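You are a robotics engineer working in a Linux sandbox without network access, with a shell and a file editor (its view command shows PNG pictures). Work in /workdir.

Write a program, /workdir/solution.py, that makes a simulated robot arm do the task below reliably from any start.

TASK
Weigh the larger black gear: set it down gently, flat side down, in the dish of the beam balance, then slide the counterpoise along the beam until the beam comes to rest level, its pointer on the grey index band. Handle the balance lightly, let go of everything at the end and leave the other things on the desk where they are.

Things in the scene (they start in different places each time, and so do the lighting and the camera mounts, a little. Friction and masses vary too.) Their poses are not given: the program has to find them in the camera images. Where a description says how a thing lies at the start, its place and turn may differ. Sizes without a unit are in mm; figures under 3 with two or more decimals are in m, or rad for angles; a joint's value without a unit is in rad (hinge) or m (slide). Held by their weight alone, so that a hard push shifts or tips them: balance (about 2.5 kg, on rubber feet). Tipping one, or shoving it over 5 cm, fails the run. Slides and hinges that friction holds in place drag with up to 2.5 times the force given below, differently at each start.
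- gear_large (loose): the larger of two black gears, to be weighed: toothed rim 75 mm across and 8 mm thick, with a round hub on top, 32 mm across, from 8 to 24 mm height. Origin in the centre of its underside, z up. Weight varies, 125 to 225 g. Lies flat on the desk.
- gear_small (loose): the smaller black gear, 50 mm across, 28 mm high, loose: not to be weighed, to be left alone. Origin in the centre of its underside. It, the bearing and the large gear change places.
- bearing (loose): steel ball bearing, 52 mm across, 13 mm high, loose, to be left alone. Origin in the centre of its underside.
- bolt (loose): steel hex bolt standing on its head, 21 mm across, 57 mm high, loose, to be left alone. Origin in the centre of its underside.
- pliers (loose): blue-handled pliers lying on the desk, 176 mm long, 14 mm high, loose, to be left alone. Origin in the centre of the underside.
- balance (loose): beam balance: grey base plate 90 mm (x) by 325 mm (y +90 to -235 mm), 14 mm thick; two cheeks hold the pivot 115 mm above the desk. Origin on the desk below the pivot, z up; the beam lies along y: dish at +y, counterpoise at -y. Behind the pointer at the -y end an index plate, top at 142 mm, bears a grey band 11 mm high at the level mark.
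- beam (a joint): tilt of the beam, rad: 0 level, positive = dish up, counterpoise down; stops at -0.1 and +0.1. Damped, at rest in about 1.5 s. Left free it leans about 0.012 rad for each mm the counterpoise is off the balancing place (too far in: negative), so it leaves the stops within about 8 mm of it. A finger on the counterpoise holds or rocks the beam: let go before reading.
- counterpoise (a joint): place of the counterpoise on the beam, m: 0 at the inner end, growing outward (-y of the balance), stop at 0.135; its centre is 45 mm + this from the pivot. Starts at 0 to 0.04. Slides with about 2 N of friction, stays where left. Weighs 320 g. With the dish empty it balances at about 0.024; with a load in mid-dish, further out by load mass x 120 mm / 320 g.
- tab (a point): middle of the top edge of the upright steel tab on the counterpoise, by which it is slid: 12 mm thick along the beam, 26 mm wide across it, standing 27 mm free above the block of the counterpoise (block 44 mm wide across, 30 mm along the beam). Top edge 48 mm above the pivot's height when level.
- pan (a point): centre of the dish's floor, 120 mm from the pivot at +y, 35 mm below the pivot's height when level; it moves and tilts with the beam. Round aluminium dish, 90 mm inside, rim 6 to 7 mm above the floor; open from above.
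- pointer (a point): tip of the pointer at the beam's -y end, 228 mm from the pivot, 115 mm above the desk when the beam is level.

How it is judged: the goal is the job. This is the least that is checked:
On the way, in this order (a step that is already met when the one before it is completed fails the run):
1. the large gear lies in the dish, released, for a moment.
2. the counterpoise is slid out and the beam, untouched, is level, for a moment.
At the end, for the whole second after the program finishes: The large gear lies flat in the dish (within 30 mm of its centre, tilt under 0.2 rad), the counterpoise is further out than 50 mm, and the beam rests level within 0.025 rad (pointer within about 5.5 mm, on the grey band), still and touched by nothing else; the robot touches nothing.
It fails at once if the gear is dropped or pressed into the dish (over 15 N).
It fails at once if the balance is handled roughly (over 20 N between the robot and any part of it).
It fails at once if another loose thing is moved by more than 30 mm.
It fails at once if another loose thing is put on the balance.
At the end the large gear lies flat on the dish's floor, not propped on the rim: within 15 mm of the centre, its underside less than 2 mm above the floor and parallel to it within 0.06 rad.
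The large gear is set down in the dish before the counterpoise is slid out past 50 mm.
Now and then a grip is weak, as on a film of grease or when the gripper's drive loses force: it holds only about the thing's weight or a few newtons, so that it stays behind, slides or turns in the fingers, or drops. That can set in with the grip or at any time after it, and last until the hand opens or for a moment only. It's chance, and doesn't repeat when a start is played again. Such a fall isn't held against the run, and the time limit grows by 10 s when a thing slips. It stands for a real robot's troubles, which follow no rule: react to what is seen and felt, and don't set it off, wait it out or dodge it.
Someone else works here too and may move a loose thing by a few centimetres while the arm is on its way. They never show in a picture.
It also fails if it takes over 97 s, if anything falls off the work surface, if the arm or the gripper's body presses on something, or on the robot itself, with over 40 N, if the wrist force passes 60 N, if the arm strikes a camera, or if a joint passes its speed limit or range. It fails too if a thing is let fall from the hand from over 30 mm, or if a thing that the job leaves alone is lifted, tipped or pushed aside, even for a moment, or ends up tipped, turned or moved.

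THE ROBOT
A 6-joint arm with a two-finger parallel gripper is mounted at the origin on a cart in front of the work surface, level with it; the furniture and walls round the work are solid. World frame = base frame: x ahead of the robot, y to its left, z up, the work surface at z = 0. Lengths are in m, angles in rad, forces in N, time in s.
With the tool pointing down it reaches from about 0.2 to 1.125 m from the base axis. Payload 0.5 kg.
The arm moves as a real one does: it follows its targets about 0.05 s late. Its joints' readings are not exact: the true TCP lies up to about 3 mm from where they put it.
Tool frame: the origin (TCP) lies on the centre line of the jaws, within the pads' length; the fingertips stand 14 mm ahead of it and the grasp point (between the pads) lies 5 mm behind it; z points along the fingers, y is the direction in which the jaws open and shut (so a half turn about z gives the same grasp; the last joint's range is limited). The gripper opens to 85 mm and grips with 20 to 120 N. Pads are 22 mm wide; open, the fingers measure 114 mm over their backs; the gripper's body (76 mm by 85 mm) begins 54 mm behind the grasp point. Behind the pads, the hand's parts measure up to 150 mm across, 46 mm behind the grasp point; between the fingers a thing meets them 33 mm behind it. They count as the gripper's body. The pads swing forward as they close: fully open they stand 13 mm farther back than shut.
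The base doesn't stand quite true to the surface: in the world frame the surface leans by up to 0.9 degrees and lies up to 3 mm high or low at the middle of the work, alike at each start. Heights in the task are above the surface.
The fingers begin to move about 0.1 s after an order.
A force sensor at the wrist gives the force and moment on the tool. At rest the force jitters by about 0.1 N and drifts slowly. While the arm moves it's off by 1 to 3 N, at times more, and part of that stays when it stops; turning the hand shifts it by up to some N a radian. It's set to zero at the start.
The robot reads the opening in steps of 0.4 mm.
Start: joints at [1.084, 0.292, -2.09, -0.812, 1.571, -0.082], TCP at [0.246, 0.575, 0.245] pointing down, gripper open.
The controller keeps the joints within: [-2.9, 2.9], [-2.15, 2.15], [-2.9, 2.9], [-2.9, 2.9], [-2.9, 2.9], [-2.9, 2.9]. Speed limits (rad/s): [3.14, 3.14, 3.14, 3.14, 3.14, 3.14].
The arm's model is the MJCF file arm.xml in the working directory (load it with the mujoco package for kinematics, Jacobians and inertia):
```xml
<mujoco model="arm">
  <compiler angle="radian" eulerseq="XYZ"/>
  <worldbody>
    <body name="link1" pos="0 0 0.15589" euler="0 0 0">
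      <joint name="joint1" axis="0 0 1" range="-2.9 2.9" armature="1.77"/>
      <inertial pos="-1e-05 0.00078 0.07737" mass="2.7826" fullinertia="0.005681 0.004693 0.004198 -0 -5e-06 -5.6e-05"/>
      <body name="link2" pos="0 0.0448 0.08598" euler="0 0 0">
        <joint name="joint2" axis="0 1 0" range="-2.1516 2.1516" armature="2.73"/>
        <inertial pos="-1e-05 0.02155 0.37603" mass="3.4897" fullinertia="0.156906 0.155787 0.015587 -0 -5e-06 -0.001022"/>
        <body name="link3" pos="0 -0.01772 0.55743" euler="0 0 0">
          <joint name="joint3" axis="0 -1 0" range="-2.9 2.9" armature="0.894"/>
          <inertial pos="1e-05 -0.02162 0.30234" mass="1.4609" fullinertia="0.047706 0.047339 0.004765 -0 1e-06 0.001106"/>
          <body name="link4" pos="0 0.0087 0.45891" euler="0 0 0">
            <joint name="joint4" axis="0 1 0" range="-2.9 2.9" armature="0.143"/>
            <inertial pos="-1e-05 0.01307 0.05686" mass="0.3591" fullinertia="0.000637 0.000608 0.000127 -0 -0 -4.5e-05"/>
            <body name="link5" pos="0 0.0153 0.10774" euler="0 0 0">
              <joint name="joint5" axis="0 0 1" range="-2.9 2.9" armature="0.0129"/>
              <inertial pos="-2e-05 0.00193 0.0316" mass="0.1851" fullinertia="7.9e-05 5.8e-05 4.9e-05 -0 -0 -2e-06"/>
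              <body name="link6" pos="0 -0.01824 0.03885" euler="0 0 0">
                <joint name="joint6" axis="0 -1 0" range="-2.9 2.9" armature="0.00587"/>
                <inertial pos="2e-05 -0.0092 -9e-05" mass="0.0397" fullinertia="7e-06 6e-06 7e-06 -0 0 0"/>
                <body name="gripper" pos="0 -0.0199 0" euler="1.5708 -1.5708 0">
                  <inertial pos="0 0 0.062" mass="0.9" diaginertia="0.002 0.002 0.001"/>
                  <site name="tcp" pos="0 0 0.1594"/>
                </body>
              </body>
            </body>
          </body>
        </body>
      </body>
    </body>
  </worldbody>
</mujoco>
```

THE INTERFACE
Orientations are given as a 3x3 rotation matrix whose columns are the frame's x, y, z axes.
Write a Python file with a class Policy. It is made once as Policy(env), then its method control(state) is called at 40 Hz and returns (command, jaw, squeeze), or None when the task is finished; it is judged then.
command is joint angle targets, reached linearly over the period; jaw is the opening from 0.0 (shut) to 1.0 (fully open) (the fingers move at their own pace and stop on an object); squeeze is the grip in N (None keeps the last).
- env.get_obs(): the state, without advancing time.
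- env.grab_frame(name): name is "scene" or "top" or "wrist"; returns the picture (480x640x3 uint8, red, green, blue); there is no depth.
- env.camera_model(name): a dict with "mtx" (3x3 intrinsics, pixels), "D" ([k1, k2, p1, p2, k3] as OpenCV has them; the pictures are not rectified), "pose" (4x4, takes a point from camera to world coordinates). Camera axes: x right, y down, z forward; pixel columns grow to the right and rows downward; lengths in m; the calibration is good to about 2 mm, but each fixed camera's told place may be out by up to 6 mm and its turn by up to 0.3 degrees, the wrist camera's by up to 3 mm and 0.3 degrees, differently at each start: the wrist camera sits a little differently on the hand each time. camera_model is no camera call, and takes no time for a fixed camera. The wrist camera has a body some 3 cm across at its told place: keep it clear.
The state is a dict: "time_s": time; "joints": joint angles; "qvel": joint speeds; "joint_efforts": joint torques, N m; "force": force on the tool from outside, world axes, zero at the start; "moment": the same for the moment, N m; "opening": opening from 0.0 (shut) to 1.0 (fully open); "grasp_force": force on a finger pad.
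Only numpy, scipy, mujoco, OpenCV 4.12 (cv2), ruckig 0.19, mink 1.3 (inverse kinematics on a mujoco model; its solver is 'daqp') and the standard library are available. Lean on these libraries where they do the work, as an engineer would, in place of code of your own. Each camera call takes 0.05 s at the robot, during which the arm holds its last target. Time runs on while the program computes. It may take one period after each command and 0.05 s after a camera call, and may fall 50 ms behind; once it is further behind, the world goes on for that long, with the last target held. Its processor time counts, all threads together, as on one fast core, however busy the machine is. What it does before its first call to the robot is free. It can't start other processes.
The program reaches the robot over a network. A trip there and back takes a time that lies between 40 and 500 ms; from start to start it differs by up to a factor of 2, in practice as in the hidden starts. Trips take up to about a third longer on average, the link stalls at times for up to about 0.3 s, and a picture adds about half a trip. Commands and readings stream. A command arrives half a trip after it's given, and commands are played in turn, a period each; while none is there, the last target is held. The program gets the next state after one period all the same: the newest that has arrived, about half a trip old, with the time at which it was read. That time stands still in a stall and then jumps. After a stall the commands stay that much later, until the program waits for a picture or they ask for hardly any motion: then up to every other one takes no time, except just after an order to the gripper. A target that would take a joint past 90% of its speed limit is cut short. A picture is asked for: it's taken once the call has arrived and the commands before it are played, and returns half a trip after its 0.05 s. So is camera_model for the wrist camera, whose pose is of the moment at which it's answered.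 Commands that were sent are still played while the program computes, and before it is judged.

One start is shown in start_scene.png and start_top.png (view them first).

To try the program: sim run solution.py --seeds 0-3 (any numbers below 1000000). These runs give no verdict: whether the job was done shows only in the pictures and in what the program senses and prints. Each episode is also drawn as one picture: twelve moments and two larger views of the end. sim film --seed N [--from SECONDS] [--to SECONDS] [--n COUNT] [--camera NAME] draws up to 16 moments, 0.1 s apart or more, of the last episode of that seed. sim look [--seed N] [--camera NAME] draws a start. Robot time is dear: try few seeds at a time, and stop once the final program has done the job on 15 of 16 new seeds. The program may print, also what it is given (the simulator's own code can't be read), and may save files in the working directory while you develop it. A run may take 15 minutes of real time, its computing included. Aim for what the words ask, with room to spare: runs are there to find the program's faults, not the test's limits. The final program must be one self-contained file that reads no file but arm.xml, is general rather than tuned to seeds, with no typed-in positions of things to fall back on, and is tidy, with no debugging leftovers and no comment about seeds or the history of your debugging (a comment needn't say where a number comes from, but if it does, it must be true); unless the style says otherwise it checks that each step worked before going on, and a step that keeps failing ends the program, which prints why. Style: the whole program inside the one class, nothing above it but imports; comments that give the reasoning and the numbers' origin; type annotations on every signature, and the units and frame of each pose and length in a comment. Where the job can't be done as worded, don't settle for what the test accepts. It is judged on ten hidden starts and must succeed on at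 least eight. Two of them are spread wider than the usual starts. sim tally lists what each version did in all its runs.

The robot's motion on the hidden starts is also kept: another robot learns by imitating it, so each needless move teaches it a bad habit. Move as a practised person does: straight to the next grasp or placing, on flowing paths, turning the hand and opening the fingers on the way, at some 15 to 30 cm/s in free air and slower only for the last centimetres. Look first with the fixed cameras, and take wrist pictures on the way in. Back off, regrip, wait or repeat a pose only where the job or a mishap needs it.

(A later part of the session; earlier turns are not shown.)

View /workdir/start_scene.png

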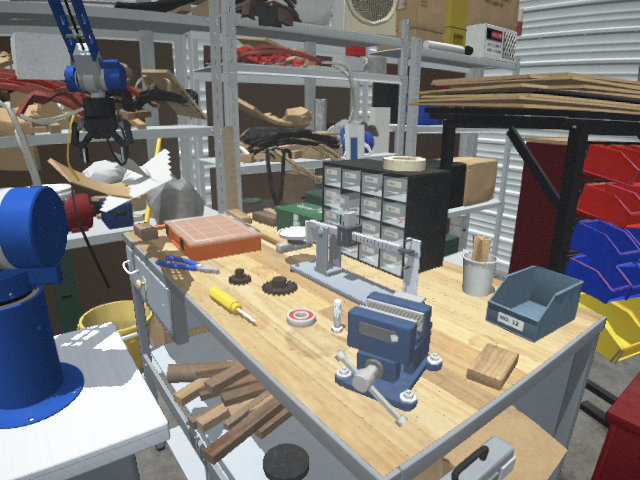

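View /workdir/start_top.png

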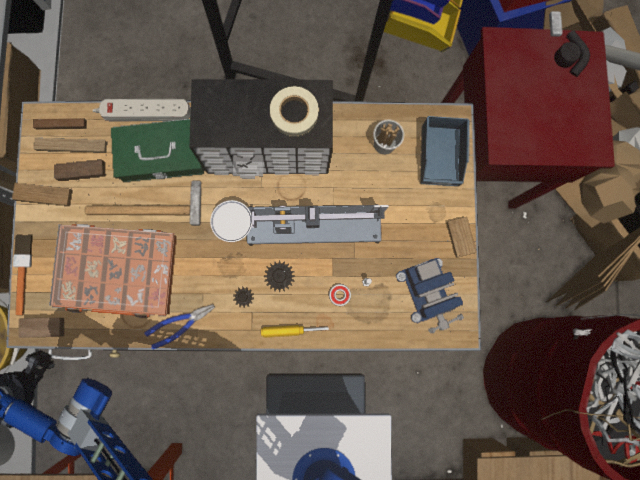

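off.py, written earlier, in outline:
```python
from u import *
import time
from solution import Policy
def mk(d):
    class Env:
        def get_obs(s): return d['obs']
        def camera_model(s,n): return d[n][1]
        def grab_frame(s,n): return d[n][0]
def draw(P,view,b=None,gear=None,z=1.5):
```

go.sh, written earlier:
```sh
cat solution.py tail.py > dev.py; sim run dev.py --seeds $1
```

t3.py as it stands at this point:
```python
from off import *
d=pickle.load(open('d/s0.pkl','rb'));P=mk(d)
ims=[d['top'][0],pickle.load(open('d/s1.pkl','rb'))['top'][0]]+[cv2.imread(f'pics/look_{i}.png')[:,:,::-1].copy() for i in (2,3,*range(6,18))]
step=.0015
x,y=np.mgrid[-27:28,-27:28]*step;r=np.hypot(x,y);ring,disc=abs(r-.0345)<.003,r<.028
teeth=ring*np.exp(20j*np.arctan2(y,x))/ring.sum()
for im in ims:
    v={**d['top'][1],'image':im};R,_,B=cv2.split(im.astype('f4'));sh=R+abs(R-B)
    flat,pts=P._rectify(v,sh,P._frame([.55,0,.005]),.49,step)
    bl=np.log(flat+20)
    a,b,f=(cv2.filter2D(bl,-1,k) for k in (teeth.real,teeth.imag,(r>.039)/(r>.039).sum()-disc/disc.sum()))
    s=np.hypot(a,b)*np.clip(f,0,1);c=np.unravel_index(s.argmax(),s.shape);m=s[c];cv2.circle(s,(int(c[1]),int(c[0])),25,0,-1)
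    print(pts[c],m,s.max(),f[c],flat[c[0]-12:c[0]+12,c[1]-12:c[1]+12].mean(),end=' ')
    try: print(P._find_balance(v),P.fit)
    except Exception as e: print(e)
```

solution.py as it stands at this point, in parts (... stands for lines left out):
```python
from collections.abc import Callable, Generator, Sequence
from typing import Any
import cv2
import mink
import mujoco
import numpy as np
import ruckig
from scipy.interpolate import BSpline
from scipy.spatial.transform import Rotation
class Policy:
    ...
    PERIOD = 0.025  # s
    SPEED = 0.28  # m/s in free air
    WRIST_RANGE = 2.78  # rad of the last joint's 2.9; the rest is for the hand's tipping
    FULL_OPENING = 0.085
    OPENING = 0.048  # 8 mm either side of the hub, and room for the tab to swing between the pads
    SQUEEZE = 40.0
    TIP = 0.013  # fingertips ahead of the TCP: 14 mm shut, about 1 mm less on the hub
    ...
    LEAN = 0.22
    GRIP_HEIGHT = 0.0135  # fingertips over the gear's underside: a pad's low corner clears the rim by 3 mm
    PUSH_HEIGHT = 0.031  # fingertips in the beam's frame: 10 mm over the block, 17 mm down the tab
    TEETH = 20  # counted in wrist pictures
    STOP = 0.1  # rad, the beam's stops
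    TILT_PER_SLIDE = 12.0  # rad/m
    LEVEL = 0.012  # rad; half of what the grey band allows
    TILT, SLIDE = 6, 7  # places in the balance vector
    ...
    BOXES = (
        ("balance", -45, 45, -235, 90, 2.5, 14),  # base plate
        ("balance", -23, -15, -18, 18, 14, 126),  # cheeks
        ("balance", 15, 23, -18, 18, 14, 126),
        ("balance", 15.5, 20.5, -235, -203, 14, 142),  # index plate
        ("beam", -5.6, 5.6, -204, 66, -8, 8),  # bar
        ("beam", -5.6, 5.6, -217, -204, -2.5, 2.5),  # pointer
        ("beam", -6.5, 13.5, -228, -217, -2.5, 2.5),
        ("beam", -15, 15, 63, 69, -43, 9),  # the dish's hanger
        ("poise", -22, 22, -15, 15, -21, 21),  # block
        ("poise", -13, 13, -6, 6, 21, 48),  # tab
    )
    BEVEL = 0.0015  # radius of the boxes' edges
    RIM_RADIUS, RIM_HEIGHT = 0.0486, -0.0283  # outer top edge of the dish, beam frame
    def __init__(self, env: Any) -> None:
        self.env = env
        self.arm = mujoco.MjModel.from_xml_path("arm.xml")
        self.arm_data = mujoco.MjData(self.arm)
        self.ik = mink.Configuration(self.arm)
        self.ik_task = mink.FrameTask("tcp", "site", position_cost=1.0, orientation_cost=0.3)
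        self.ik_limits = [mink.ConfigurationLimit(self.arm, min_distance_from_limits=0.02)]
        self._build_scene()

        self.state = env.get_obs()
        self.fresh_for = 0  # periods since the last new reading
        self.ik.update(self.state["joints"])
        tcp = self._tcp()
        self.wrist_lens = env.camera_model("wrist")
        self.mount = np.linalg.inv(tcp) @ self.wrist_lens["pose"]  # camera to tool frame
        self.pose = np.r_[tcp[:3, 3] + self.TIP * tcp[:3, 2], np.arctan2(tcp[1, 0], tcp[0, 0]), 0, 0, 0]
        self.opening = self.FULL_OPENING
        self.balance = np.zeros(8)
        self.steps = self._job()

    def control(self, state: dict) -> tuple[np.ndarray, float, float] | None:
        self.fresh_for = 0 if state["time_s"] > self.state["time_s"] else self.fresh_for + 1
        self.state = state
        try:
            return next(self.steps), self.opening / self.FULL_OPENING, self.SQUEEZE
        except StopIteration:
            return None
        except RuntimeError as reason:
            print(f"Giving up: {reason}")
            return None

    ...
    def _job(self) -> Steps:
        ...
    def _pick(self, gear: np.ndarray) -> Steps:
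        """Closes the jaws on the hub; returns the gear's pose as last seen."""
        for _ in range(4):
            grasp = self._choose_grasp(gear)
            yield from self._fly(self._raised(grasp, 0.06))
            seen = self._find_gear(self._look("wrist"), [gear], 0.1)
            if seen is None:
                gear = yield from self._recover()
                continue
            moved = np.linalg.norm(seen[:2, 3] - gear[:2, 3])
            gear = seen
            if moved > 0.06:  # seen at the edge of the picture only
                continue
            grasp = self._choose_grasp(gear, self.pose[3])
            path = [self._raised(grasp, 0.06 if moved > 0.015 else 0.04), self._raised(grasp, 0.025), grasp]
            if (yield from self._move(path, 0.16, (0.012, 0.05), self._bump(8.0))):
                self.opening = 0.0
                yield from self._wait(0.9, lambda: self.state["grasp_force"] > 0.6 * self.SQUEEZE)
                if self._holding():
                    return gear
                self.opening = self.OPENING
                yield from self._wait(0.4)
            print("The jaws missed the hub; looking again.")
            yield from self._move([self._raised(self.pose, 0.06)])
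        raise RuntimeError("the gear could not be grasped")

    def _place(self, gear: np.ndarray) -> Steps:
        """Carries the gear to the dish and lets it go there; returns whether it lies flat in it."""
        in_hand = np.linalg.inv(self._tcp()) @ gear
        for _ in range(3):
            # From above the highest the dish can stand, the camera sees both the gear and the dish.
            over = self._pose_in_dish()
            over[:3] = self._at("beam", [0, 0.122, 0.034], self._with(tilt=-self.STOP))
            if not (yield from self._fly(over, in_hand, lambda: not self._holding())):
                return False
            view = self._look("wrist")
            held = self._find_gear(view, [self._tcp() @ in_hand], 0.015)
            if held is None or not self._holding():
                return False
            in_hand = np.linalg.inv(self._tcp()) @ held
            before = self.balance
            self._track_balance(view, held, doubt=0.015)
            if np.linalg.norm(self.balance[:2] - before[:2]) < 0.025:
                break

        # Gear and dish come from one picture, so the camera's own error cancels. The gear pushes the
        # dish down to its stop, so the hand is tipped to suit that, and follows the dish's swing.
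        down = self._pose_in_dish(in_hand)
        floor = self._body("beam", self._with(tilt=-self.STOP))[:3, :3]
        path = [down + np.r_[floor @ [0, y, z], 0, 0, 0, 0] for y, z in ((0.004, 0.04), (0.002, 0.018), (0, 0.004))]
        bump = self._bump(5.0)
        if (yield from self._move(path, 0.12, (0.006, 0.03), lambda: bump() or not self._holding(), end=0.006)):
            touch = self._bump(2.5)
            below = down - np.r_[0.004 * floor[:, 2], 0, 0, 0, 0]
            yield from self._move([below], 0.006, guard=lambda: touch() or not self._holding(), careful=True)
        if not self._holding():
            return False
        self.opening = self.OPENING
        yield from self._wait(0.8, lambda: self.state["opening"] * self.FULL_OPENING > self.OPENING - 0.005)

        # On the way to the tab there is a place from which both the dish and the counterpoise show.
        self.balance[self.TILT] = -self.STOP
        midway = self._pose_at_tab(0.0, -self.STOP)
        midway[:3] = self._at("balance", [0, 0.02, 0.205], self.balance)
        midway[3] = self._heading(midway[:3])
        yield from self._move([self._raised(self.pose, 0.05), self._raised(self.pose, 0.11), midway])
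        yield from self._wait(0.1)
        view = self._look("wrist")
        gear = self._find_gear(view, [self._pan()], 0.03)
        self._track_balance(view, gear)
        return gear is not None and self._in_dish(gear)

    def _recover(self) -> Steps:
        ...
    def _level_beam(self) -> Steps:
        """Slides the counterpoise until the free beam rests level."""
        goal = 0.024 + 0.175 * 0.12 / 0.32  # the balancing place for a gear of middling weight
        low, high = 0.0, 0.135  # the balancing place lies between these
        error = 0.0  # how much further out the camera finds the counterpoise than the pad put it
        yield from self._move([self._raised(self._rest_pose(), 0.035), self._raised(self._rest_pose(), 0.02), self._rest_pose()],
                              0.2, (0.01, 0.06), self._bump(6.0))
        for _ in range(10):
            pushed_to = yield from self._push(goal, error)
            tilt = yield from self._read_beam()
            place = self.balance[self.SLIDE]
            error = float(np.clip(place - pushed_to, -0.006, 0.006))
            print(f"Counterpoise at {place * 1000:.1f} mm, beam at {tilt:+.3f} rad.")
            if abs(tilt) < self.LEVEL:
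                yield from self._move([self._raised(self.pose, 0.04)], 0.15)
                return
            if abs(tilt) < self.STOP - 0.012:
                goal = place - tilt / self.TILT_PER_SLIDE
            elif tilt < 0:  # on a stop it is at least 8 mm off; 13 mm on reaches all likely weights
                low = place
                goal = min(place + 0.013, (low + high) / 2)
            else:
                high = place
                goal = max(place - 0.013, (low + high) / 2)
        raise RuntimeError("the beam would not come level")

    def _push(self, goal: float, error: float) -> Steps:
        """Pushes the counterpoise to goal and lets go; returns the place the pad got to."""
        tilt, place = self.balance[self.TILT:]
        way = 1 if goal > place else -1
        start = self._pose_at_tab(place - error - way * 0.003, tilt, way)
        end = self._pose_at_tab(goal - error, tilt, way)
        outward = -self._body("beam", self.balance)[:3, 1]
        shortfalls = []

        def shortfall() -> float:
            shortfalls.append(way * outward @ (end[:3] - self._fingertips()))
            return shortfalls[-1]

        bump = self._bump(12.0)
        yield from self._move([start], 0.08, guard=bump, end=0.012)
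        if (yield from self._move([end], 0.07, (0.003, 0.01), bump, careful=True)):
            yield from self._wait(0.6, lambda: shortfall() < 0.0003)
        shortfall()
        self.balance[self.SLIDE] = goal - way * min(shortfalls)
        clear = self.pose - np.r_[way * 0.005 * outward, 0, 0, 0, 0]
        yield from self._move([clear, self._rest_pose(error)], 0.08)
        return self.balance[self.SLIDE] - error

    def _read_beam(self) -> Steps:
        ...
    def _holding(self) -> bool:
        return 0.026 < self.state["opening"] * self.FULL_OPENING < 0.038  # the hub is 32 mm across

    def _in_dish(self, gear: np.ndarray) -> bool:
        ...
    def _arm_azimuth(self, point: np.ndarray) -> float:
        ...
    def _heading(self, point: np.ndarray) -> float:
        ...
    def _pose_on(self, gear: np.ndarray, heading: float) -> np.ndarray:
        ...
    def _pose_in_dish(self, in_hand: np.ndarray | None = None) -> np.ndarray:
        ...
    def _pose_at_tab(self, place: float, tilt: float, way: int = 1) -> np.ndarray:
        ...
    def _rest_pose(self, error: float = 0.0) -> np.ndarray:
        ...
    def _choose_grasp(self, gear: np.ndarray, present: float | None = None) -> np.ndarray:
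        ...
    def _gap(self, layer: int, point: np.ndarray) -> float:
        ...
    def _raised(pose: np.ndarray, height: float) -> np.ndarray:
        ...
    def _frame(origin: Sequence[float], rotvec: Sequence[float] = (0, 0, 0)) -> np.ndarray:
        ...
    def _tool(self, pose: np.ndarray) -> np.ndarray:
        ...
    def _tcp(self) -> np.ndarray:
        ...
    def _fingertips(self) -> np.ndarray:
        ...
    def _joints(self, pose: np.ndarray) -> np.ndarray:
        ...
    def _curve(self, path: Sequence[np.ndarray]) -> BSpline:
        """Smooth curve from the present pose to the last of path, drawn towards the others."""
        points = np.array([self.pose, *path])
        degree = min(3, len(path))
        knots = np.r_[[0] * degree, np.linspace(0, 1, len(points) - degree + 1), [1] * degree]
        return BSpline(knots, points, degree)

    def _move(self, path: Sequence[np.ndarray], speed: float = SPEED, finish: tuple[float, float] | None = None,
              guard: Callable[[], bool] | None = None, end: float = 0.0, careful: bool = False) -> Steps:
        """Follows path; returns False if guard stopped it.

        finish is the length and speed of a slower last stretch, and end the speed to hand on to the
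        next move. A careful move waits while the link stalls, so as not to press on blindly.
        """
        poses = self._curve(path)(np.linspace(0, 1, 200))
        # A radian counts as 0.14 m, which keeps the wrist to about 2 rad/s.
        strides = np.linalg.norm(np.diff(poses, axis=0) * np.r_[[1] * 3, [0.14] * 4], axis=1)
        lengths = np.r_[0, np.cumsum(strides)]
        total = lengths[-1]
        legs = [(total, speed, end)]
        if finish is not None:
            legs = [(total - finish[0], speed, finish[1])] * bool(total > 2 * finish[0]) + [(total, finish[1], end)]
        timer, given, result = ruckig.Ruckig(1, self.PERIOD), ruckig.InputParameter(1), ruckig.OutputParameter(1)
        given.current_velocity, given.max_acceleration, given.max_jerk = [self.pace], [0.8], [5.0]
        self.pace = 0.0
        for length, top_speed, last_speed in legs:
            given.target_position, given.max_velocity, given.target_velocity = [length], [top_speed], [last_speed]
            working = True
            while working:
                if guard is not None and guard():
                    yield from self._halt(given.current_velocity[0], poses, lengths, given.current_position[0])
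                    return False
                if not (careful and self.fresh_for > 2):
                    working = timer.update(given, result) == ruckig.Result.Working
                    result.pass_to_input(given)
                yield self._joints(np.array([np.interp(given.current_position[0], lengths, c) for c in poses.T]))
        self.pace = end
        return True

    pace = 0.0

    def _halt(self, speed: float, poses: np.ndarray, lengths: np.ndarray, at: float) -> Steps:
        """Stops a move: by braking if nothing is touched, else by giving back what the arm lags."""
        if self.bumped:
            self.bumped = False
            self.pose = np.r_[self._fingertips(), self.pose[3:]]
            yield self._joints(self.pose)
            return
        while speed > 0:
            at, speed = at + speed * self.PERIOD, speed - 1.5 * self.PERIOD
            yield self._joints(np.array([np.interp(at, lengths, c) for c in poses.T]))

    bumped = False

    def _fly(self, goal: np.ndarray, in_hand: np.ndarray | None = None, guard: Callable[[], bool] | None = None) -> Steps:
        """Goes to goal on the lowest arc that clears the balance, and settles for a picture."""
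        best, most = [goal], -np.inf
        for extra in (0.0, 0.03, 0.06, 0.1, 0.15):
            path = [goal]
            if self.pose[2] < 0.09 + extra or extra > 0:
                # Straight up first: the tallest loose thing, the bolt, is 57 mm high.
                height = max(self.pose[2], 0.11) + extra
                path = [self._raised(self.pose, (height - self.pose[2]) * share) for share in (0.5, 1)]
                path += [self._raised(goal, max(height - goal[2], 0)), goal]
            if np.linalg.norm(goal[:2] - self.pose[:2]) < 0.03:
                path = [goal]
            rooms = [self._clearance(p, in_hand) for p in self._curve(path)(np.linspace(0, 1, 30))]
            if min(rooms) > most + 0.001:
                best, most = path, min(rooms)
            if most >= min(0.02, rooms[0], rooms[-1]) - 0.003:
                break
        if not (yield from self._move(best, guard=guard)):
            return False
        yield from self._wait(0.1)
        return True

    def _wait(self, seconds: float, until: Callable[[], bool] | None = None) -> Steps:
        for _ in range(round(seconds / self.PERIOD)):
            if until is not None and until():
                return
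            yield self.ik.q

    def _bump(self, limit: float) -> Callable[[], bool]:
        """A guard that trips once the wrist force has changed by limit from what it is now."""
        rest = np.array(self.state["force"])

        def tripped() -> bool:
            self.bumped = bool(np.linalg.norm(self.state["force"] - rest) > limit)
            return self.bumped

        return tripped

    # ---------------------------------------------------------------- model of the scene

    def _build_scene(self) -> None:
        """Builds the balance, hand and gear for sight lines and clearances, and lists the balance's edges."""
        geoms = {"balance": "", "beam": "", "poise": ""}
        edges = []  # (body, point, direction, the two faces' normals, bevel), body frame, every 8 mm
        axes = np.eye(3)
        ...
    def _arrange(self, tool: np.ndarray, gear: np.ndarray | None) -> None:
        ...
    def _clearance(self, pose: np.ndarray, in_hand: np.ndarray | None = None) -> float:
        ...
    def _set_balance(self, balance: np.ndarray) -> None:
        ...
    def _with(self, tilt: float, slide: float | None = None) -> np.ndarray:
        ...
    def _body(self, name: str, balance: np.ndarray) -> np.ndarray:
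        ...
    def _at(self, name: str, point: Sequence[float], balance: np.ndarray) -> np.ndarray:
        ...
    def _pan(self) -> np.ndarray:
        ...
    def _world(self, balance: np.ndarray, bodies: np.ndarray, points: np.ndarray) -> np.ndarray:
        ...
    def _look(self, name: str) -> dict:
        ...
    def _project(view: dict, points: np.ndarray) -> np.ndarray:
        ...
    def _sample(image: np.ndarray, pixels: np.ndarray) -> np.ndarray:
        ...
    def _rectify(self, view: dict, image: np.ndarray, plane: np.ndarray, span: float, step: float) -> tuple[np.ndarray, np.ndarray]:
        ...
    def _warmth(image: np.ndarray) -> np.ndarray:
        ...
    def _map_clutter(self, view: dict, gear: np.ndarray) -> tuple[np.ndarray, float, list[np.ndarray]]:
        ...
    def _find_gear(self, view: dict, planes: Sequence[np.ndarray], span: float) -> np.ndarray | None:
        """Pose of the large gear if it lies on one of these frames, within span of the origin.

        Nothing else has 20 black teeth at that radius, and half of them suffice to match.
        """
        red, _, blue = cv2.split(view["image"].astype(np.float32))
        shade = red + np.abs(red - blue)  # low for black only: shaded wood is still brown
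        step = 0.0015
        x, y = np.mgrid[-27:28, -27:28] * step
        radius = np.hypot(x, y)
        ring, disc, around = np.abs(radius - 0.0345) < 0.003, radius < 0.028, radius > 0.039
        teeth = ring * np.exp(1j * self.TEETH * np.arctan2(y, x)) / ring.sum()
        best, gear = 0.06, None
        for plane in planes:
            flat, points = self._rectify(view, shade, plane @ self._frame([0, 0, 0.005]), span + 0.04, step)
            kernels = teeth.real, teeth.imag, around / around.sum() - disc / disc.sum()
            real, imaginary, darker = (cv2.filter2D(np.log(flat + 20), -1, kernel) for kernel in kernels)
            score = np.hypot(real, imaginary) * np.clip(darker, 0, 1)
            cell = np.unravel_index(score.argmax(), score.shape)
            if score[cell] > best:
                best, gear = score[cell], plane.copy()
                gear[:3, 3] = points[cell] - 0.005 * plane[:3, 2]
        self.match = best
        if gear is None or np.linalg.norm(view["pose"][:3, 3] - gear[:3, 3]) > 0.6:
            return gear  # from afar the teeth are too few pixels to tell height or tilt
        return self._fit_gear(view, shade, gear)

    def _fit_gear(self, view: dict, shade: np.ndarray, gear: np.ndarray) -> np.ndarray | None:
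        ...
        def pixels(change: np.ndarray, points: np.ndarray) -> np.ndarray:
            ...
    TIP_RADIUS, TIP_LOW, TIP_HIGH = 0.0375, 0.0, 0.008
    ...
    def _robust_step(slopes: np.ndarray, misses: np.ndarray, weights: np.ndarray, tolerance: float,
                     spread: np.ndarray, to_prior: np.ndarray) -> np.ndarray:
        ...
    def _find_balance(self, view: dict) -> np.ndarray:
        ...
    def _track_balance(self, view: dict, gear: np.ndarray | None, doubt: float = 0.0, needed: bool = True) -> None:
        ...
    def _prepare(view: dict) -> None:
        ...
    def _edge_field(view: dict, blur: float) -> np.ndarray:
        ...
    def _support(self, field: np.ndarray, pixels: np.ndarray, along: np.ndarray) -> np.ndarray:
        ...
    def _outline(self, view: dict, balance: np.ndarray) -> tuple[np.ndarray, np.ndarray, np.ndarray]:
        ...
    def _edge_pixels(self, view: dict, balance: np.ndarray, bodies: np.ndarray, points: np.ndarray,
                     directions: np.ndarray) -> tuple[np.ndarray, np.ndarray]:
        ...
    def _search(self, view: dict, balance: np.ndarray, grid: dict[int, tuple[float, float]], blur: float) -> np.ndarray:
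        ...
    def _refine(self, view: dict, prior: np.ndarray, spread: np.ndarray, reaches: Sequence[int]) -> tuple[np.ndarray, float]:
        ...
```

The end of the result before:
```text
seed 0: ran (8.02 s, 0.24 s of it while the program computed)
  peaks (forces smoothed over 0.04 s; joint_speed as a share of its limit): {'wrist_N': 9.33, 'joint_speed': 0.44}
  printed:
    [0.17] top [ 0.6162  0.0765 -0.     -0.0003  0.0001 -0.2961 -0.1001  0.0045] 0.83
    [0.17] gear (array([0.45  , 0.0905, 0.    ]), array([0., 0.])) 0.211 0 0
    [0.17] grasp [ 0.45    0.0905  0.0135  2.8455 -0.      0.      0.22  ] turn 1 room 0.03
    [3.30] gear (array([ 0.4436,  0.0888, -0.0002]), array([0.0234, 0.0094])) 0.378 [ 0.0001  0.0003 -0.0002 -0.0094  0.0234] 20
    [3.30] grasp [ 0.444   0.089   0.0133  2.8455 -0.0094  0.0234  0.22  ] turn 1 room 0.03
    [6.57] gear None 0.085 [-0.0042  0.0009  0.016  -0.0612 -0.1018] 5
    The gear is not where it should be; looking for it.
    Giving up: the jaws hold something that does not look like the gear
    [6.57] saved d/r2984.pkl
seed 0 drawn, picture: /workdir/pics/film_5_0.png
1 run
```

```bash
cd /workdir; cat > show.py <<'E'
from off import *
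import sys
P=mk(pickle.load(open('d/s0.pkl','rb')))
def load(n): return pickle.load(open(f'd/r{n}.pkl','rb'))
def pic(v,z=1.25):
    P.state=v['state'];P._arrange(P._tcp(),v['gear']);return draw(P,v['view'],v['bal'],v['gear'],z)
def sheet(ims,c=2):
    ims=list(ims);ims+=[ims[0]*0]*(-len(ims)%c);cv2.imwrite('m.png',np.vstack([np.hstack(ims[i:i+c]) for i in range(0,len(ims),c)]))
def trace(r,a,b,k=1):
    for st,pose,op,ph in r['L'][::k]:
        if a<=st['time_s']<=b:
            P.state=st;print('%.2f'%st['time_s'],np.round(pose[:3]*1000,1),np.round((P._fingertips()-pose[:3])*1000,1),np.round(st['force'],1),'%.1f %.0f'%(st['opening']*85,st['grasp_force']),ph)
if __name__=='__main__':
    r=load(sys.argv[1]);i=[int(x) for x in sys.argv[2:]] or range(1,len(r['V']))
    sheet([pic(r['V'][k],1.25 if len(i)<7 else 1) for k in i],2 if len(i)<7 else 3)
E
python3 show.py 2984; python3 -c "
from show import *
trace(load(2984),3.2,6.6,2)"
```

View /workdir/m.png

```text
3.35 [449.9  90.5  73.2] [1.2 0.7 1.9] [-1.4 -1.2 -0.2] 48.2 0 _pick/_move
3.39 [449.5  90.4  72. ] [1.3 0.8 2.8] [-1.5 -1.  -0.1] 48.2 0 _pick/_move
3.45 [448.8  90.2  69.3] [1.7 0.9 5. ] [-1.5 -0.8  0.1] 48.2 0 _pick/_move
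3.50 [447.7  89.9  64.8] [2.6 1.2 8.8] [-1.1 -0.5 -0.2] 48.2 0 _pick/_move
3.55 [446.5  89.6  58.9] [ 3.4  1.4 13. ] [-1.  -1.2 -0.3] 48.2 0 _pick/_move
3.60 [445.4  89.3  52.2] [ 3.6  1.6 16.5] [-1.7 -0.7 -0.6] 48.2 0 _pick/_move
3.65 [444.7  89.2  45.3] [ 3.1  1.5 18.4] [-1.9 -0.8 -0.4] 48.2 0 _pick/_move
3.70 [444.3  89.1  38.8] [ 2.3  1.2 18.4] [-1.3 -1.4  0.4] 48.2 0 _pick/_move
3.75 [444.1  89.   33.5] [ 1.4  0.9 16.6] [-1.4 -0.8 -0.5] 48.2 0 _pick/_move
3.79 [444.   89.   29.7] [ 0.7  0.7 14.5] [-1.2 -1.6 -0.1] 48.2 0 _pick/_move
3.84 [444.   89.   26.8] [-0.4  0.5 10.5] [-0.5 -0.5 -0.2] 48.2 0 _pick/_move
3.90 [444.   89.   24.3] [-1.6  0.3  6.5] [-1.  -1.2 -1.8] 48.2 0 _pick/_move
3.95 [444.   89.   21.8] [-2.3  0.1  5.1] [-1.4 -0.4 -1. ] 48.2 0 _pick/_move
4.00 [444.   89.   19.3] [-2.7 -0.1  5. ] [-1.9 -0.3 -0.5] 48.2 0 _pick/_move
4.05 [444.   89.   16.8] [-3.  -0.2  5.3] [-1.1 -0.7 -0.1] 48.2 0 _pick/_move
4.09 [444.   89.   14.7] [-3.  -0.2  5.6] [-1.4 -1.  -0.1] 48.2 0 _pick/_move
4.15 [444.   89.   13.6] [-2.5 -0.2  4.2] [-1.1 -1.2 -0.4] 48.2 0 _pick/_move
4.20 [444.   89.   13.3] [-1.9 -0.2  2.3] [-0.8 -1.2  0.1] 48.2 0 _pick/_move
4.24 [444.   89.   13.3] [-1.6 -0.1  0.7] [-0.9 -1.2 -0.1] 48.2 0 _pick/_wait
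4.29 [444.   89.   13.3] [-1.3 -0.1 -0.5] [-1.3 -0.8 -0.7] 48.2 0 _pick/_wait
4.35 [444.   89.   13.3] [-1.  -0.1 -0.7] [-1.2 -1.1 -0.7] 48.2 0 _pick/_wait
4.40 [444.   89.   13.3] [-0.8 -0.1 -0.6] [-1.5 -0.8 -0.5] 48.2 0 _pick/_wait
4.45 [444.   89.   13.3] [-0.7 -0.1 -0.6] [-1.2 -0.8 -0.8] 43.4 0 _pick/_wait
4.50 [444.   89.   13.3] [-0.6 -0.1 -0.6] [-1.2 -0.9 -0.6] 36.2 0 _pick/_wait
4.55 [444.   89.   13.4] [-0.5  0.1 -0.4] [-4.1  1.6  7.8] 29.1 35 _place/_fly/_move
4.60 [444.   89.   13.7] [-0.4  0.1 -0.6] [-4.9  0.7  4.4] 28.3 39 _place/_fly/_move
4.65 [444.  89.  15.] [-0.4  0.1 -1.9] [-5.2  0.9  5.2] 28.3 39 _place/_fly/_move
4.70 [444.   89.   17.8] [-0.4  0.1 -4.8] [-5.3  0.8  5. ] 28.3 39 _place/_fly/_move
4.75 [444.   89.   22.6] [-0.4  0.1 -9.5] [-5.1  0.6  4.6] 28.3 39 _place/_fly/_move
4.79 [444.   89.   29.4] [ -0.5  -0.1 -16.2] [-0.4 -0.8 -3. ] 28.3 39 _place/_fly/_move
4.85 [444.   89.   38.2] [ -1.   -0.2 -23. ] [-1.  -1.6 -4.2] 28.3 39 _place/_fly/_move
4.90 [444.2  89.1  49. ] [ -0.5  -0.2 -28.7] [-1.1 -1.6 -2.9] 28.3 39 _place/_fly/_move
4.95 [444.6  89.3  61.4] [  0.2  -0.3 -33.8] [-0.8 -0.8 -3.2] 28.3 39 _place/_fly/_move
5.00 [445.5  89.7  74.9] [ -0.1  -0.6 -37.8] [-0.1 -1.7 -3.2] 28.3 39 _place/_fly/_move
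5.05 [447.1  90.6  88.8] [ -1.4  -1.5 -40.2] [-1.4 -1.5 -3.7] 28.3 39 _place/_fly/_move
5.09 [450.   92.1 102.4] [ -4.2  -3.  -43. ] [-1.5 -0.7 -4.3] 28.3 39 _place/_fly/_move
5.15 [454.8  94.5 115.3] [ -9.8  -5.7 -40.2] [-4.9 -1.9 -4.3] 28.3 40 _place/_fly/_move
5.20 [461.8  98.1 126.8] [-15.9  -9.3 -37.9] [-1.9 -3.3 -3.5] 28.3 40 _place/_fly/_move
5.25 [470.9 102.8 136.3] [-21.9 -12.9 -33.7] [-2.2 -4.  -1.1] 28.3 40 _place/_fly/_move
5.30 [481.5 108.2 143.6] [-26.9 -15.9 -28. ] [-1.4 -2.5 -2.3] 28.3 40 _place/_fly/_move
5.35 [492.9 114.1 149.1] [-30.2 -18.1 -22. ] [-2.  -1.6 -0.2] 28.3 40 _place/_fly/_move
5.40 [504.8 120.1 153.3] [-31.7 -19.3 -16.7] [-3.2 -0.1 -3. ] 28.3 40 _place/_fly/_move
5.45 [516.9 126.3 156.6] [-32.2 -19.9 -12.8] [-2.3 -1.2 -0.7] 28.3 40 _place/_fly/_move
5.50 [529.1 132.6 159.1] [-32.3 -20.2 -10.3] [-2.7 -2.  -1.1] 28.3 40 _place/_fly/_move
5.55 [541.4 138.9 161.1] [-32.5 -20.4  -7.6] [-1.8 -0.2 -0.3] 28.3 40 _place/_fly/_move
5.60 [553.8 145.3 162.5] [-32.2 -20.5  -4.3] [-1.6 -0.5 -0.6] 28.3 40 _place/_fly/_move
5.65 [566.2 151.6 163.3] [-32.  -20.6  -1.8] [-2.3 -0.9 -0.7] 28.3 40 _place/_fly/_move
5.70 [578.7 158.  163.7] [-32.  -20.7  -0. ] [-1.2 -1.6 -0.7] 28.3 40 _place/_fly/_move
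5.75 [591.1 164.4 163.5] [-32.1 -20.8   1.6] [-1.  -2.1 -1. ] 28.3 40 _place/_fly/_move
5.80 [603.5 170.7 162.7] [-32.1 -20.9   3.2] [-0.4 -1.4 -1.3] 28.3 40 _place/_fly/_move
5.85 [615.6 176.9 161. ] [-31.7 -20.8   5. ] [-1.  -1.6 -2.3] 28.3 40 _place/_fly/_move
5.90 [626.8 182.7 158.6] [-30.4 -20.3   7. ] [-1.3 -3.1 -0.4] 28.3 40 _place/_fly/_move
5.95 [636.4 187.6 155.2] [-27.6 -18.9   9.3] [ 0.7 -0.9 -0.6] 28.3 40 _place/_fly/_move
6.00 [643.9 191.4 151.1] [-23.  -16.7  11.6] [ 0.6  0.3 -0.6] 28.3 40 _place/_fly/_move
6.05 [649.  194.  146.5] [-17.  -13.8  13.6] [-0.4 -0.4 -1.4] 28.3 40 _place/_fly/_move
6.10 [651.6 195.4 142.1] [-10.4 -10.4  14.6] [ 0.2  0.3 -1.1] 28.3 40 _place/_fly/_move
6.15 [652.5 195.8 138.8] [-4.5 -7.4 13.5] [-0.6  0.1 -0.8] 28.3 40 _place/_fly/_move
6.20 [652.6 195.9 137.2] [-0.9 -5.3  9.9] [-3.5 -0.8  3.2] 28.3 40 _place/_fly/_move
6.25 [652.7 195.9 136.6] [ 0.2 -4.1  5.6] [-7.7 -1.6  4.4] 28.3 40 _place/_fly/_move
6.30 [652.7 195.9 136.6] [-0.1 -3.7  2.1] [-9.5 -3.5  3.4] 28.3 41 _place/_fly/_move
6.35 [652.7 195.9 136.6] [-0.2 -3.3  0.5] [-9.2 -2.7  3.5] 28.3 41 _place/_fly/_wait
6.40 [652.7 195.9 136.6] [-0.1 -3.2  0.3] [-9.3 -3.2  3.4] 28.3 41 _place/_fly/_wait
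```

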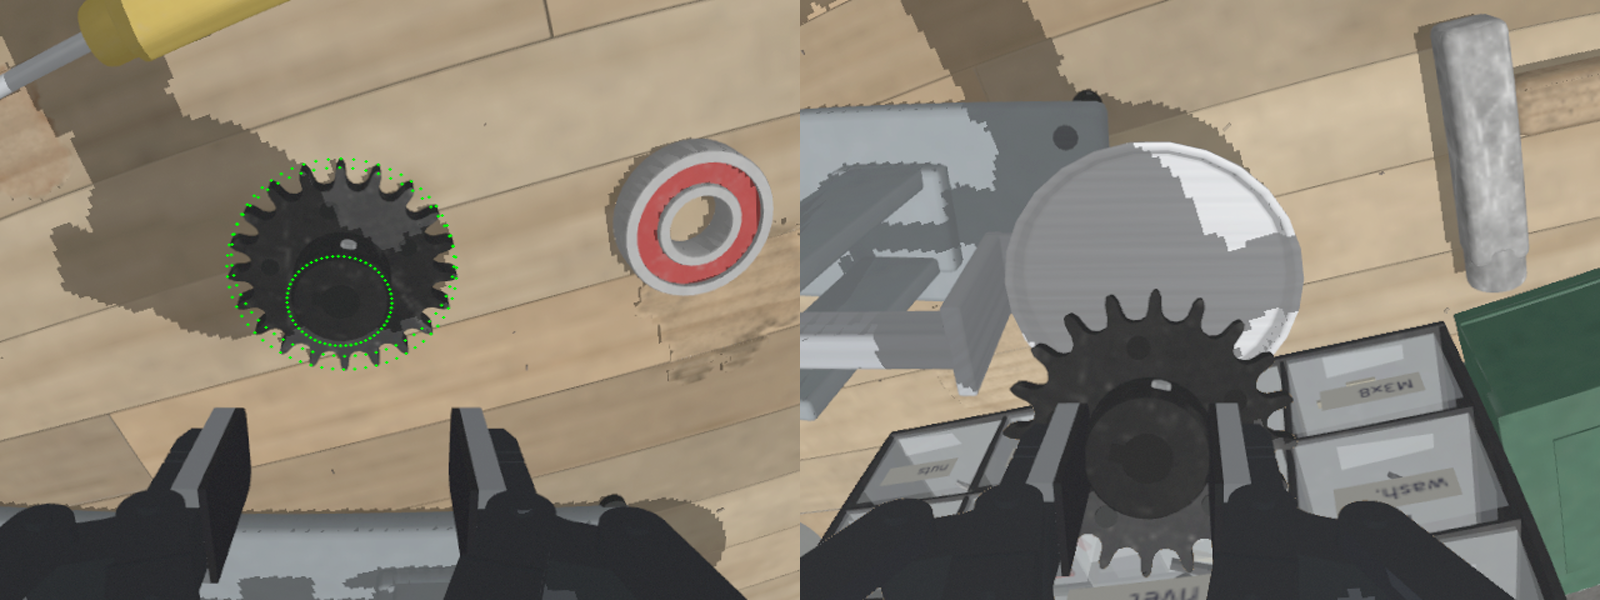

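```bash
cd /workdir; python3 -c "
from show import *
r=load(2984);v=r['V'][2];g=v['planes'][0];print(g)
o=P._fit_gear
def f(view,sh,gear):
    print('init',gear[:3,3]);return o(view,sh,gear)
P._fit_gear=f
P._find_gear(v['view'],[g],.015);print(P.gfit)
R,_,B=cv2.split(v['view']['image'].astype('f4'));sh=R+abs(R-B)
G=o(v['view'],sh,g);print(G,P.gfit)
fl,_=P._rectify(v['view'],sh,g@P._frame([0,0,.005]),.055,.0002)
cv2.imwrite('m.png',np.hstack([draw(P,v['view'],None,g,1.25),cv2.resize(cv2.cvtColor(np.clip(fl*2,0,255).astype('u1'),8),(600,600))]))
"
```

View /workdir/m.png

```text
[[ 0.9995  0.0022  0.0309  0.6526]
 [-0.0052  0.9951  0.0986  0.1913]
 [-0.0306 -0.0987  0.9946  0.1239]
 [ 0.      0.      0.      1.    ]]
init [0.6561 0.1933 0.1236]
(array([-0.0042,  0.0009,  0.016 , -0.0612, -0.1018]), np.int64(5), array([-0.    , -0.    , -0.    , -0.    , -0.0059, -0.    , -0.    , -0.0017, -0.0001,  0.0009,  0.0007, -0.0001, -0.0013, -0.    ,  0.0057, -0.    , -0.    ,
        0.    , -0.0005, -0.    ]))
None (array([ 0.0058,  0.0001,  0.0003, -0.0047, -0.0458]), np.int64(6), array([-0.    ,  0.    , -0.    ,  0.0069, -0.    , -0.0061, -0.    , -0.0007,  0.0001,  0.0003,  0.0001, -0.0003, -0.0001,  0.0007,  0.    , -0.    , -0.    ,
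       -0.    , -0.    , -0.    ]))
```

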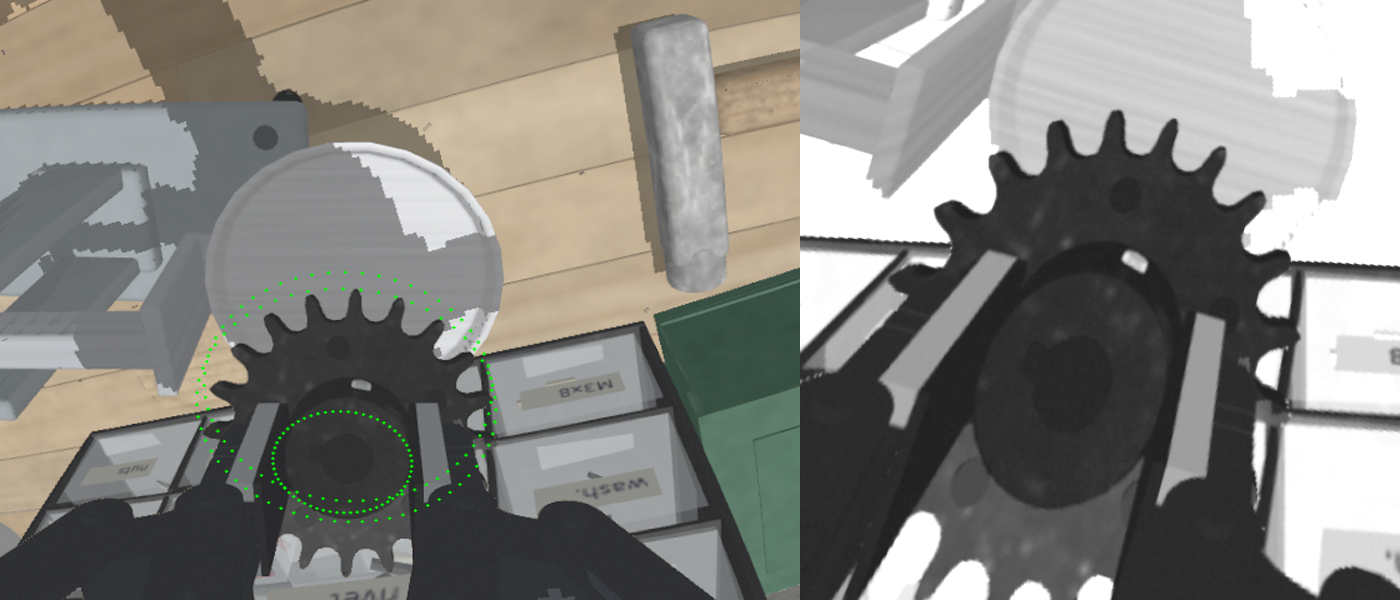

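```bash
cd /workdir; cat > ed.py <<'E'
class Ed:
    def __enter__(s): s.s=open('/workdir/solution.py').read(); return s
    def __exit__(s,t,*a):
        if t is None: open('/workdir/solution.py','w').write(s.s)
    def rep(s,a,b):
        assert s.s.count(a)==1,(s.s.count(a),a); s.s=s.s.replace(a,b)
    def span(s,a,b,c):
        i=s.s.index(a);j=s.s.index(b,i);s.s=s.s[:i]+c+s.s[j:]
E
python3 - <<'E'
from ed import Ed
with Ed() as e:
    e.span("            # From above the highest","            if held is None",'''            # From here the camera sees the dish past the gear. Like the way down, the place keeps to
            # the robot's side, since furniture may stand right behind the dish.
            over = self._pose_in_dish()
            over[:3] = self._at("beam", [-0.02, 0.13, 0.038], self.balance)
            bump = self._bump(10.0)
            yield from self._fly(over, in_hand, lambda: bump() or not self._holding())
            if not self._holding():
                return False
            view = self._look("wrist")
            turns = [self._frame([0, 0, 0.007], [0, a, 0]) @ self._frame([0, 0, -0.007]) for a in np.arange(-3, 4) * 0.14]
            held = self._find_gear(view, [self._tcp() @ turn @ in_hand for turn in turns], 0.012)
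''')
    e.span("        floor = self._body(","        bump = self._bump(5.0)",'''        floor = self._pan()[:3, :3]
        rise = 0.12 * (self.balance[self.TILT] + self.STOP)  # of the dish above its stop
        way_in = ((-0.012, 0.004 + 0.2 * rise, 0.024 + rise), (0, 0.001 + 0.2 * rise, 0.016 + rise), (0, 0.1 * rise, 0.008 + rise / 2), (0, 0, 0.004))
        path = [down + np.r_[floor @ offset, 0, 0, 0, 0] for offset in way_in]
''')
    e.rep('''            gear = seen
''','''            if moved < 0.014 and self.pose[2] < 0.09 and not self.shifted:
                self.balance[:2] += seen[:2, 3] - gear[:2, 3]  # the top camera's error, much the same at the balance
            self.shifted = True
            gear = seen
''')
    e.rep("        self.balance = np.zeros(8)\n","        self.balance = np.zeros(8)\n        self.shifted = False\n")
    e.rep("np.clip(darker, 0, 1)","np.clip(darker / 0.7, 0, 1) ** 2")
    e.rep("best, gear = 0.06, None","best, gear = 0.05, None")
    e.rep("0.026 < self.state","0.024 < self.state")
E
sed -i 's/np.clip(f,0,1)/np.clip(f\/.7,0,1)**2/' t3.py; python3 t3.py | cut -c1-75
python3 -c "
from show import *
r=load(2984);v=r['V'][2];g=v['planes'][0];P.state=v['state'];T=P._tcp();ih=np.linalg.inv(T)@g
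for a in np.arange(-3,4)*.14:
  G=P._find_gear(v['view'],[T@P._frame([0,0,.007],[0,a,0])@P._frame([0,0,-.007])@ih],.012);print(a,P.match,getattr(P,'gfit',[0,0])[:2],None if G is None else (G[:3,3],G[:3,2]))
"
```

```text
[0.4575 0.0425 0.005 ] 0.18192942 0.079492696 1.4022474 48.304214 [ 0.6055 
[0.4155 0.074  0.005 ] 0.20348668 0.07929748 1.3543497 49.820965 [ 0.5813  
[0.453 0.14  0.005] 0.18734948 0.07376549 1.4555953 46.646473 [ 0.6126  0.0
[0.4755 0.215  0.005 ] 0.16058695 0.067781344 1.320688 50.589714 [ 0.5973  
[0.39   0.0515 0.005 ] 0.1995601 0.08556722 1.4112265 55.48493 [ 0.5557  0.
[0.489  0.1565 0.005 ] 0.14930017 0.0760803 1.3639828 54.932983 [ 0.6077  0
[0.4425 0.167  0.005 ] 0.14277928 0.053504556 1.0168846 77.801544 [ 0.5675 
[0.5175 0.2315 0.005 ] 0.22107944 0.07982726 1.2987057 43.600334 [ 0.5533  
[ 0.4335 -0.0085  0.005 ] 0.1718716 0.0808929 1.3638587 58.458008 [ 0.5469 
[ 0.456  -0.0475  0.005 ] 0.17509681 0.08476897 1.3554586 50.687973 [ 0.597
[0.4485 0.0095 0.005 ] 0.10116902 0.057315387 1.0013473 83.978 [ 0.5517  0.
[0.4635 0.242  0.005 ] 0.16976574 0.0766418 1.3753667 41.374252 [ 0.5643  0
[ 0.486  -0.0925  0.005 ] 0.18600413 0.07780367 1.270289 51.599937 [ 0.5582
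[ 0.429 -0.007  0.005] 0.17692494 0.057613052 1.0281347 71.52715 [ 0.5497  
[ 0.459  -0.0025  0.005 ] 0.21158995 0.08989609 1.339912 51.263203 [ 0.5934
[ 0.429 -0.007  0.005] 0.1911494 0.058284115 0.9740661 93.6641 [ 0.5653  0.
-0.42000000000000004 0.24939229 (array([0.0002, 0.0006, 0.0017, 0.0051, 0.0085]), np.int64(8)) (array([0.66  , 0.1908, 0.1278]), array([-0.3535,  0.2059,  0.9125]))
-0.28 0.21002465 (array([-0.0005,  0.0008,  0.0072, -0.0081,  0.0045]), np.int64(9)) (array([0.6573, 0.1925, 0.1322]), array([-0.2298,  0.1844,  0.9556]))
-0.14 0.16472393 (array([-0.0005,  0.0003,  0.008 , -0.0285, -0.1152]), np.int64(9)) (array([0.6573, 0.1925, 0.1325]), array([-0.2162,  0.1648,  0.9623]))
0.0 0.112852395 (array([-0.0042,  0.0009,  0.016 , -0.0612, -0.1018]), np.int64(5)) None
0.14 0.0938207 (array([ 0.0055, -0.0027, -0.003 , -0.0186, -0.0556]), np.int64(7)) (array([0.6584, 0.1911, 0.1195]), array([0.109 , 0.0758, 0.9911]))
0.28 0.07272593 (array([ 0.0155, -0.0074, -0.0071, -0.0043, -0.0401]), np.int64(4)) None
0.42000000000000004 0.085312754 (array([ 0.0069, -0.0095, -0.0038,  0.0579, -0.084 ]), np.int64(4)) None
```

```bash
cd /workdir; python3 - <<'E'
from ed import Ed
with Ed() as e:
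    e.rep("np.clip(darker / 0.7, 0, 1) ** 2","np.clip(darker, 0, 1)")
    e.rep("best, gear = 0.05, None","best, gear = 0.07, None")
E
sh go.sh 0
```

```text
seed 0: ran (6.53 s, 0.37 s of it while the program computed)
  peaks (forces smoothed over 0.04 s; joint_speed as a share of its limit): {'wrist_N': 6.63, 'joint_speed': 0.44}
  printed:
    [0.17] top [ 0.6162  0.0765 -0.     -0.0003  0.0001 -0.2961 -0.1001  0.0045] 0.83
    [0.17] gear (array([0.45  , 0.0905, 0.    ]), array([0., 0.])) 0.211 0 0
    [0.17] grasp [ 0.45    0.0905  0.0135  2.8455 -0.      0.      0.22  ] turn 1 room 0.03
    [3.37] gear (array([0.4437, 0.0889, 0.0001]), array([0.026, 0.009])) 0.377 [ 0.0002  0.0004  0.0001 -0.009   0.026 ] 20
    [3.37] grasp [ 0.444   0.089   0.0136  2.8455 -0.009   0.026   0.22  ] turn 1 room 0.03
    [5.08] gear (array([0.4464, 0.0892, 0.0024]), array([0.0088, 0.0147])) 0.245 [-0.0002 -0.0004 -0.      0.0353  0.1212] 13
    [5.08] bal [ 0.6099  0.0749 -0.     -0.0003  0.0001 -0.2961 -0.1001  0.0045] 0.0
    Giving up: the wrist camera cannot make out the balance
    [5.08] saved d/r2984.pkl
seed 0 drawn, picture: /workdir/pics/film_6_0.png
1 run
```

```bash
cd /workdir; python3 - <<'E'
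from ed import Ed
with Ed() as e:
    e.rep('''            bump = self._bump(10.0)
            yield from self._fly(over, in_hand, lambda: bump() or not self._holding())
            if not self._holding():
                return False
''','''            if not (yield from self._fly(over, in_hand)):
                return False
''')
    e.span("    def _move(","    def _wait(",'''    def _move(self, path: Sequence[np.ndarray], speed: float = SPEED, finish: tuple[float, float] | None = None,
              end: float = 0.0, limit: float = np.inf, carrying: bool = False) -> Steps:
        """Follows path; returns False if the wrist force changed by limit or the carried gear was lost.

        finish is the length and speed of a slower last stretch; end is the speed handed on to the next move.
        """
        poses = self._curve(path)(np.linspace(0, 1, 200))
        # A radian counts as 0.14 m, which keeps the wrist to about 2 rad/s.
        strides = np.linalg.norm(np.diff(poses, axis=0) * np.r_[[1] * 3, [0.14] * 4], axis=1)
        lengths = np.r_[0, np.cumsum(strides)]

        def joints_at(length: float) -> np.ndarray:
            return self._joints(np.array([np.interp(length, lengths, column) for column in poses.T]))

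        legs = [(lengths[-1], speed if finish is None else finish[1], end)]
        if finish is not None and lengths[-1] > 2 * finish[0]:
            legs.insert(0, (lengths[-1] - finish[0], speed, finish[1]))
        timer, given, result = ruckig.Ruckig(1, self.PERIOD), ruckig.InputParameter(1), ruckig.OutputParameter(1)
        given.current_velocity, given.max_acceleration, given.max_jerk = [self.pace], [0.8], [5.0]
        self.pace = 0.0
        rest = np.array(self.state["force"])
        for length, top_speed, last_speed in legs:
            given.target_position, given.max_velocity, given.target_velocity = [length], [top_speed], [last_speed]
            working = True
            while working:
                at, pace = given.current_position[0], given.current_velocity[0]
                if np.linalg.norm(self.state["force"] - rest) > limit:
                    for tick in range(1, 6):  # give back what was sent before the news came
                        yield joints_at(at - tick * pace * self.PERIOD)
                    return False
                if carrying and not self._holding():
                    for slower in np.arange(pace, 0, -1.5 * self.PERIOD):
                        at += slower * self.PERIOD
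                        yield joints_at(at)
                    return False
                # While the link stalls, a hand that feels its way waits rather than press on blindly.
                if self.stale < 3 or limit == np.inf or pace > 0.035:
                    working = timer.update(given, result) == ruckig.Result.Working
                    result.pass_to_input(given)
                yield joints_at(given.current_position[0])
        self.pace = end
        return True

    def _fly(self, goal: np.ndarray, in_hand: np.ndarray | None = None) -> Steps:
        """Goes to goal on the lowest arc that clears the balance; returns False if the gear was lost."""
        best, most = [goal], -np.inf
        for extra in (0.0, 0.03, 0.06, 0.1, 0.15):
            path = [goal]
            if np.linalg.norm(goal[:2] - self.pose[:2]) > 0.03 and (self.pose[2] < 0.09 or extra > 0):
                # Straight up first: the tallest loose thing, the bolt, is 57 mm high.
                height = max(self.pose[2], 0.11) + extra
                path = [self._raised(self.pose, (height - self.pose[2]) * share) for share in (0.5, 1)]
                path += [self._raised(goal, max(height - goal[2], 0)), goal]
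            rooms = [self._clearance(pose, in_hand) for pose in self._curve(path)(np.linspace(0, 1, 30))]
            if min(rooms) > most + 0.001:
                best, most = path, min(rooms)
            if most >= min(0.02, rooms[0], rooms[-1]) - 0.003:
                break
        if not (yield from self._move(best, carrying=in_hand is not None)):
            return False
        yield from self._wait(0.1)  # the arm catches up before a picture
        return True

''')
    e.span("    def _bump(","    # ---------------------------------------------------------------- model","")
    e.rep("self.fresh_for = 0  # periods since the last new reading","self.stale = 0  # periods since the last new reading\n        self.pace = 0.0  # m/s, handed on from one move to the next")
    e.rep('self.fresh_for = 0 if state["time_s"] > self.state["time_s"] else self.fresh_for + 1','self.stale = 0 if state["time_s"] > self.state["time_s"] else self.stale + 1')
    e.rep("(0.012, 0.05), self._bump(8.0))","(0.012, 0.05), limit=8.0)")
    e.span("        bump = self._bump(5.0)","        if not self._holding():\n            return False\n        self.opening",'''        if (yield from self._move(path, 0.12, (0.006, 0.03), end=0.006, limit=5.0, carrying=True)):
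            below = down - np.r_[0.004 * floor[:, 2], 0, 0, 0, 0]
            yield from self._move([below], 0.006, limit=2.5, carrying=True)
''')
    e.rep("0.2, (0.01, 0.06), self._bump(6.0))","0.2, (0.01, 0.06), limit=6.0)")
    e.rep("        bump = self._bump(12.0)\n","")
    e.rep("0.08, guard=bump, end=0.012)","0.08, end=0.01, limit=8.0)")
    e.rep("(0.003, 0.01), bump, careful=True)","(0.003, 0.01), limit=12.0)")
E
sh go.sh 0
```

```text
seed 0: ran (21.32 s, 0.43 s of it while the program computed)
  peaks (forces smoothed over 0.04 s; joint_speed as a share of its limit): {'wrist_N': 7.21, 'joint_speed': 0.44}
  printed:
    [0.17] top [ 0.6162  0.0765 -0.     -0.0003  0.0001 -0.2961 -0.1001  0.0045] 0.83
    [0.17] gear (array([0.45  , 0.0905, 0.    ]), array([0., 0.])) 0.211 0 0
    [0.17] grasp [ 0.45    0.0905  0.0135  2.8455 -0.      0.      0.22  ] turn 1 room 0.03
    [3.38] gear (array([ 0.4438,  0.0889, -0.    ]), array([0.0195, 0.0098])) 0.377 [ 0.0003  0.0004 -0.     -0.0098  0.0195] 20
    [3.38] grasp [ 0.444   0.089   0.0135  2.8455 -0.0098  0.0195  0.22  ] turn 1 room 0.03
    [6.61] gear (array([0.6313, 0.2065, 0.1258]), array([0.0193, 0.1112])) 0.208 [ 0.0001  0.0006 -0.0006  0.0261  0.123 ] 11
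    [6.61] bal [ 0.6118  0.0749  0.0018 -0.0214  0.002  -0.2969 -0.107   0.0045] 0.75
    [10.44] gear (array([0.6462, 0.1853, 0.0665]), array([0.0428, 0.1287])) 0.383 [ 0.0004  0.0009 -0.0012 -0.0149  0.0076] 20
    [10.44] bal [ 0.6117  0.0731 -0.0014 -0.0238  0.0085 -0.2963 -0.0977  0.0054] 0.75
    [10.44] in dish [ 0.1949 -0.5607  2.6739] [0.0022 0.0108]
    [15.21] bal [ 0.6112  0.0744 -0.0032 -0.0158  0.0114 -0.2983 -0.092   0.088 ] 0.77
    [15.49] bal [ 0.6116  0.0743 -0.0027 -0.0147  0.0105 -0.2976 -0.0934  0.0877] 0.76
    Counterpoise at 87.7 mm, beam at -0.093 rad.
    [18.62] bal [ 0.6116  0.0741 -0.0029 -0.0138  0.0103 -0.2973  0.0164  0.0963] 0.77
    [18.91] bal [ 0.6115  0.0741 -0.003  -0.0126  0.0105 -0.2967  0.0072  0.0961] 0.78
    [19.21] bal [ 0.612   0.0738 -0.0028 -0.0132  0.0104 -0.2969  0.0071  0.0961] 0.79
    Counterpoise at 96.1 mm, beam at +0.007 rad.
    [19.86] saved d/r2984.pkl
seed 0 drawn, picture: /workdir/pics/film_7_0.png
1 run
```

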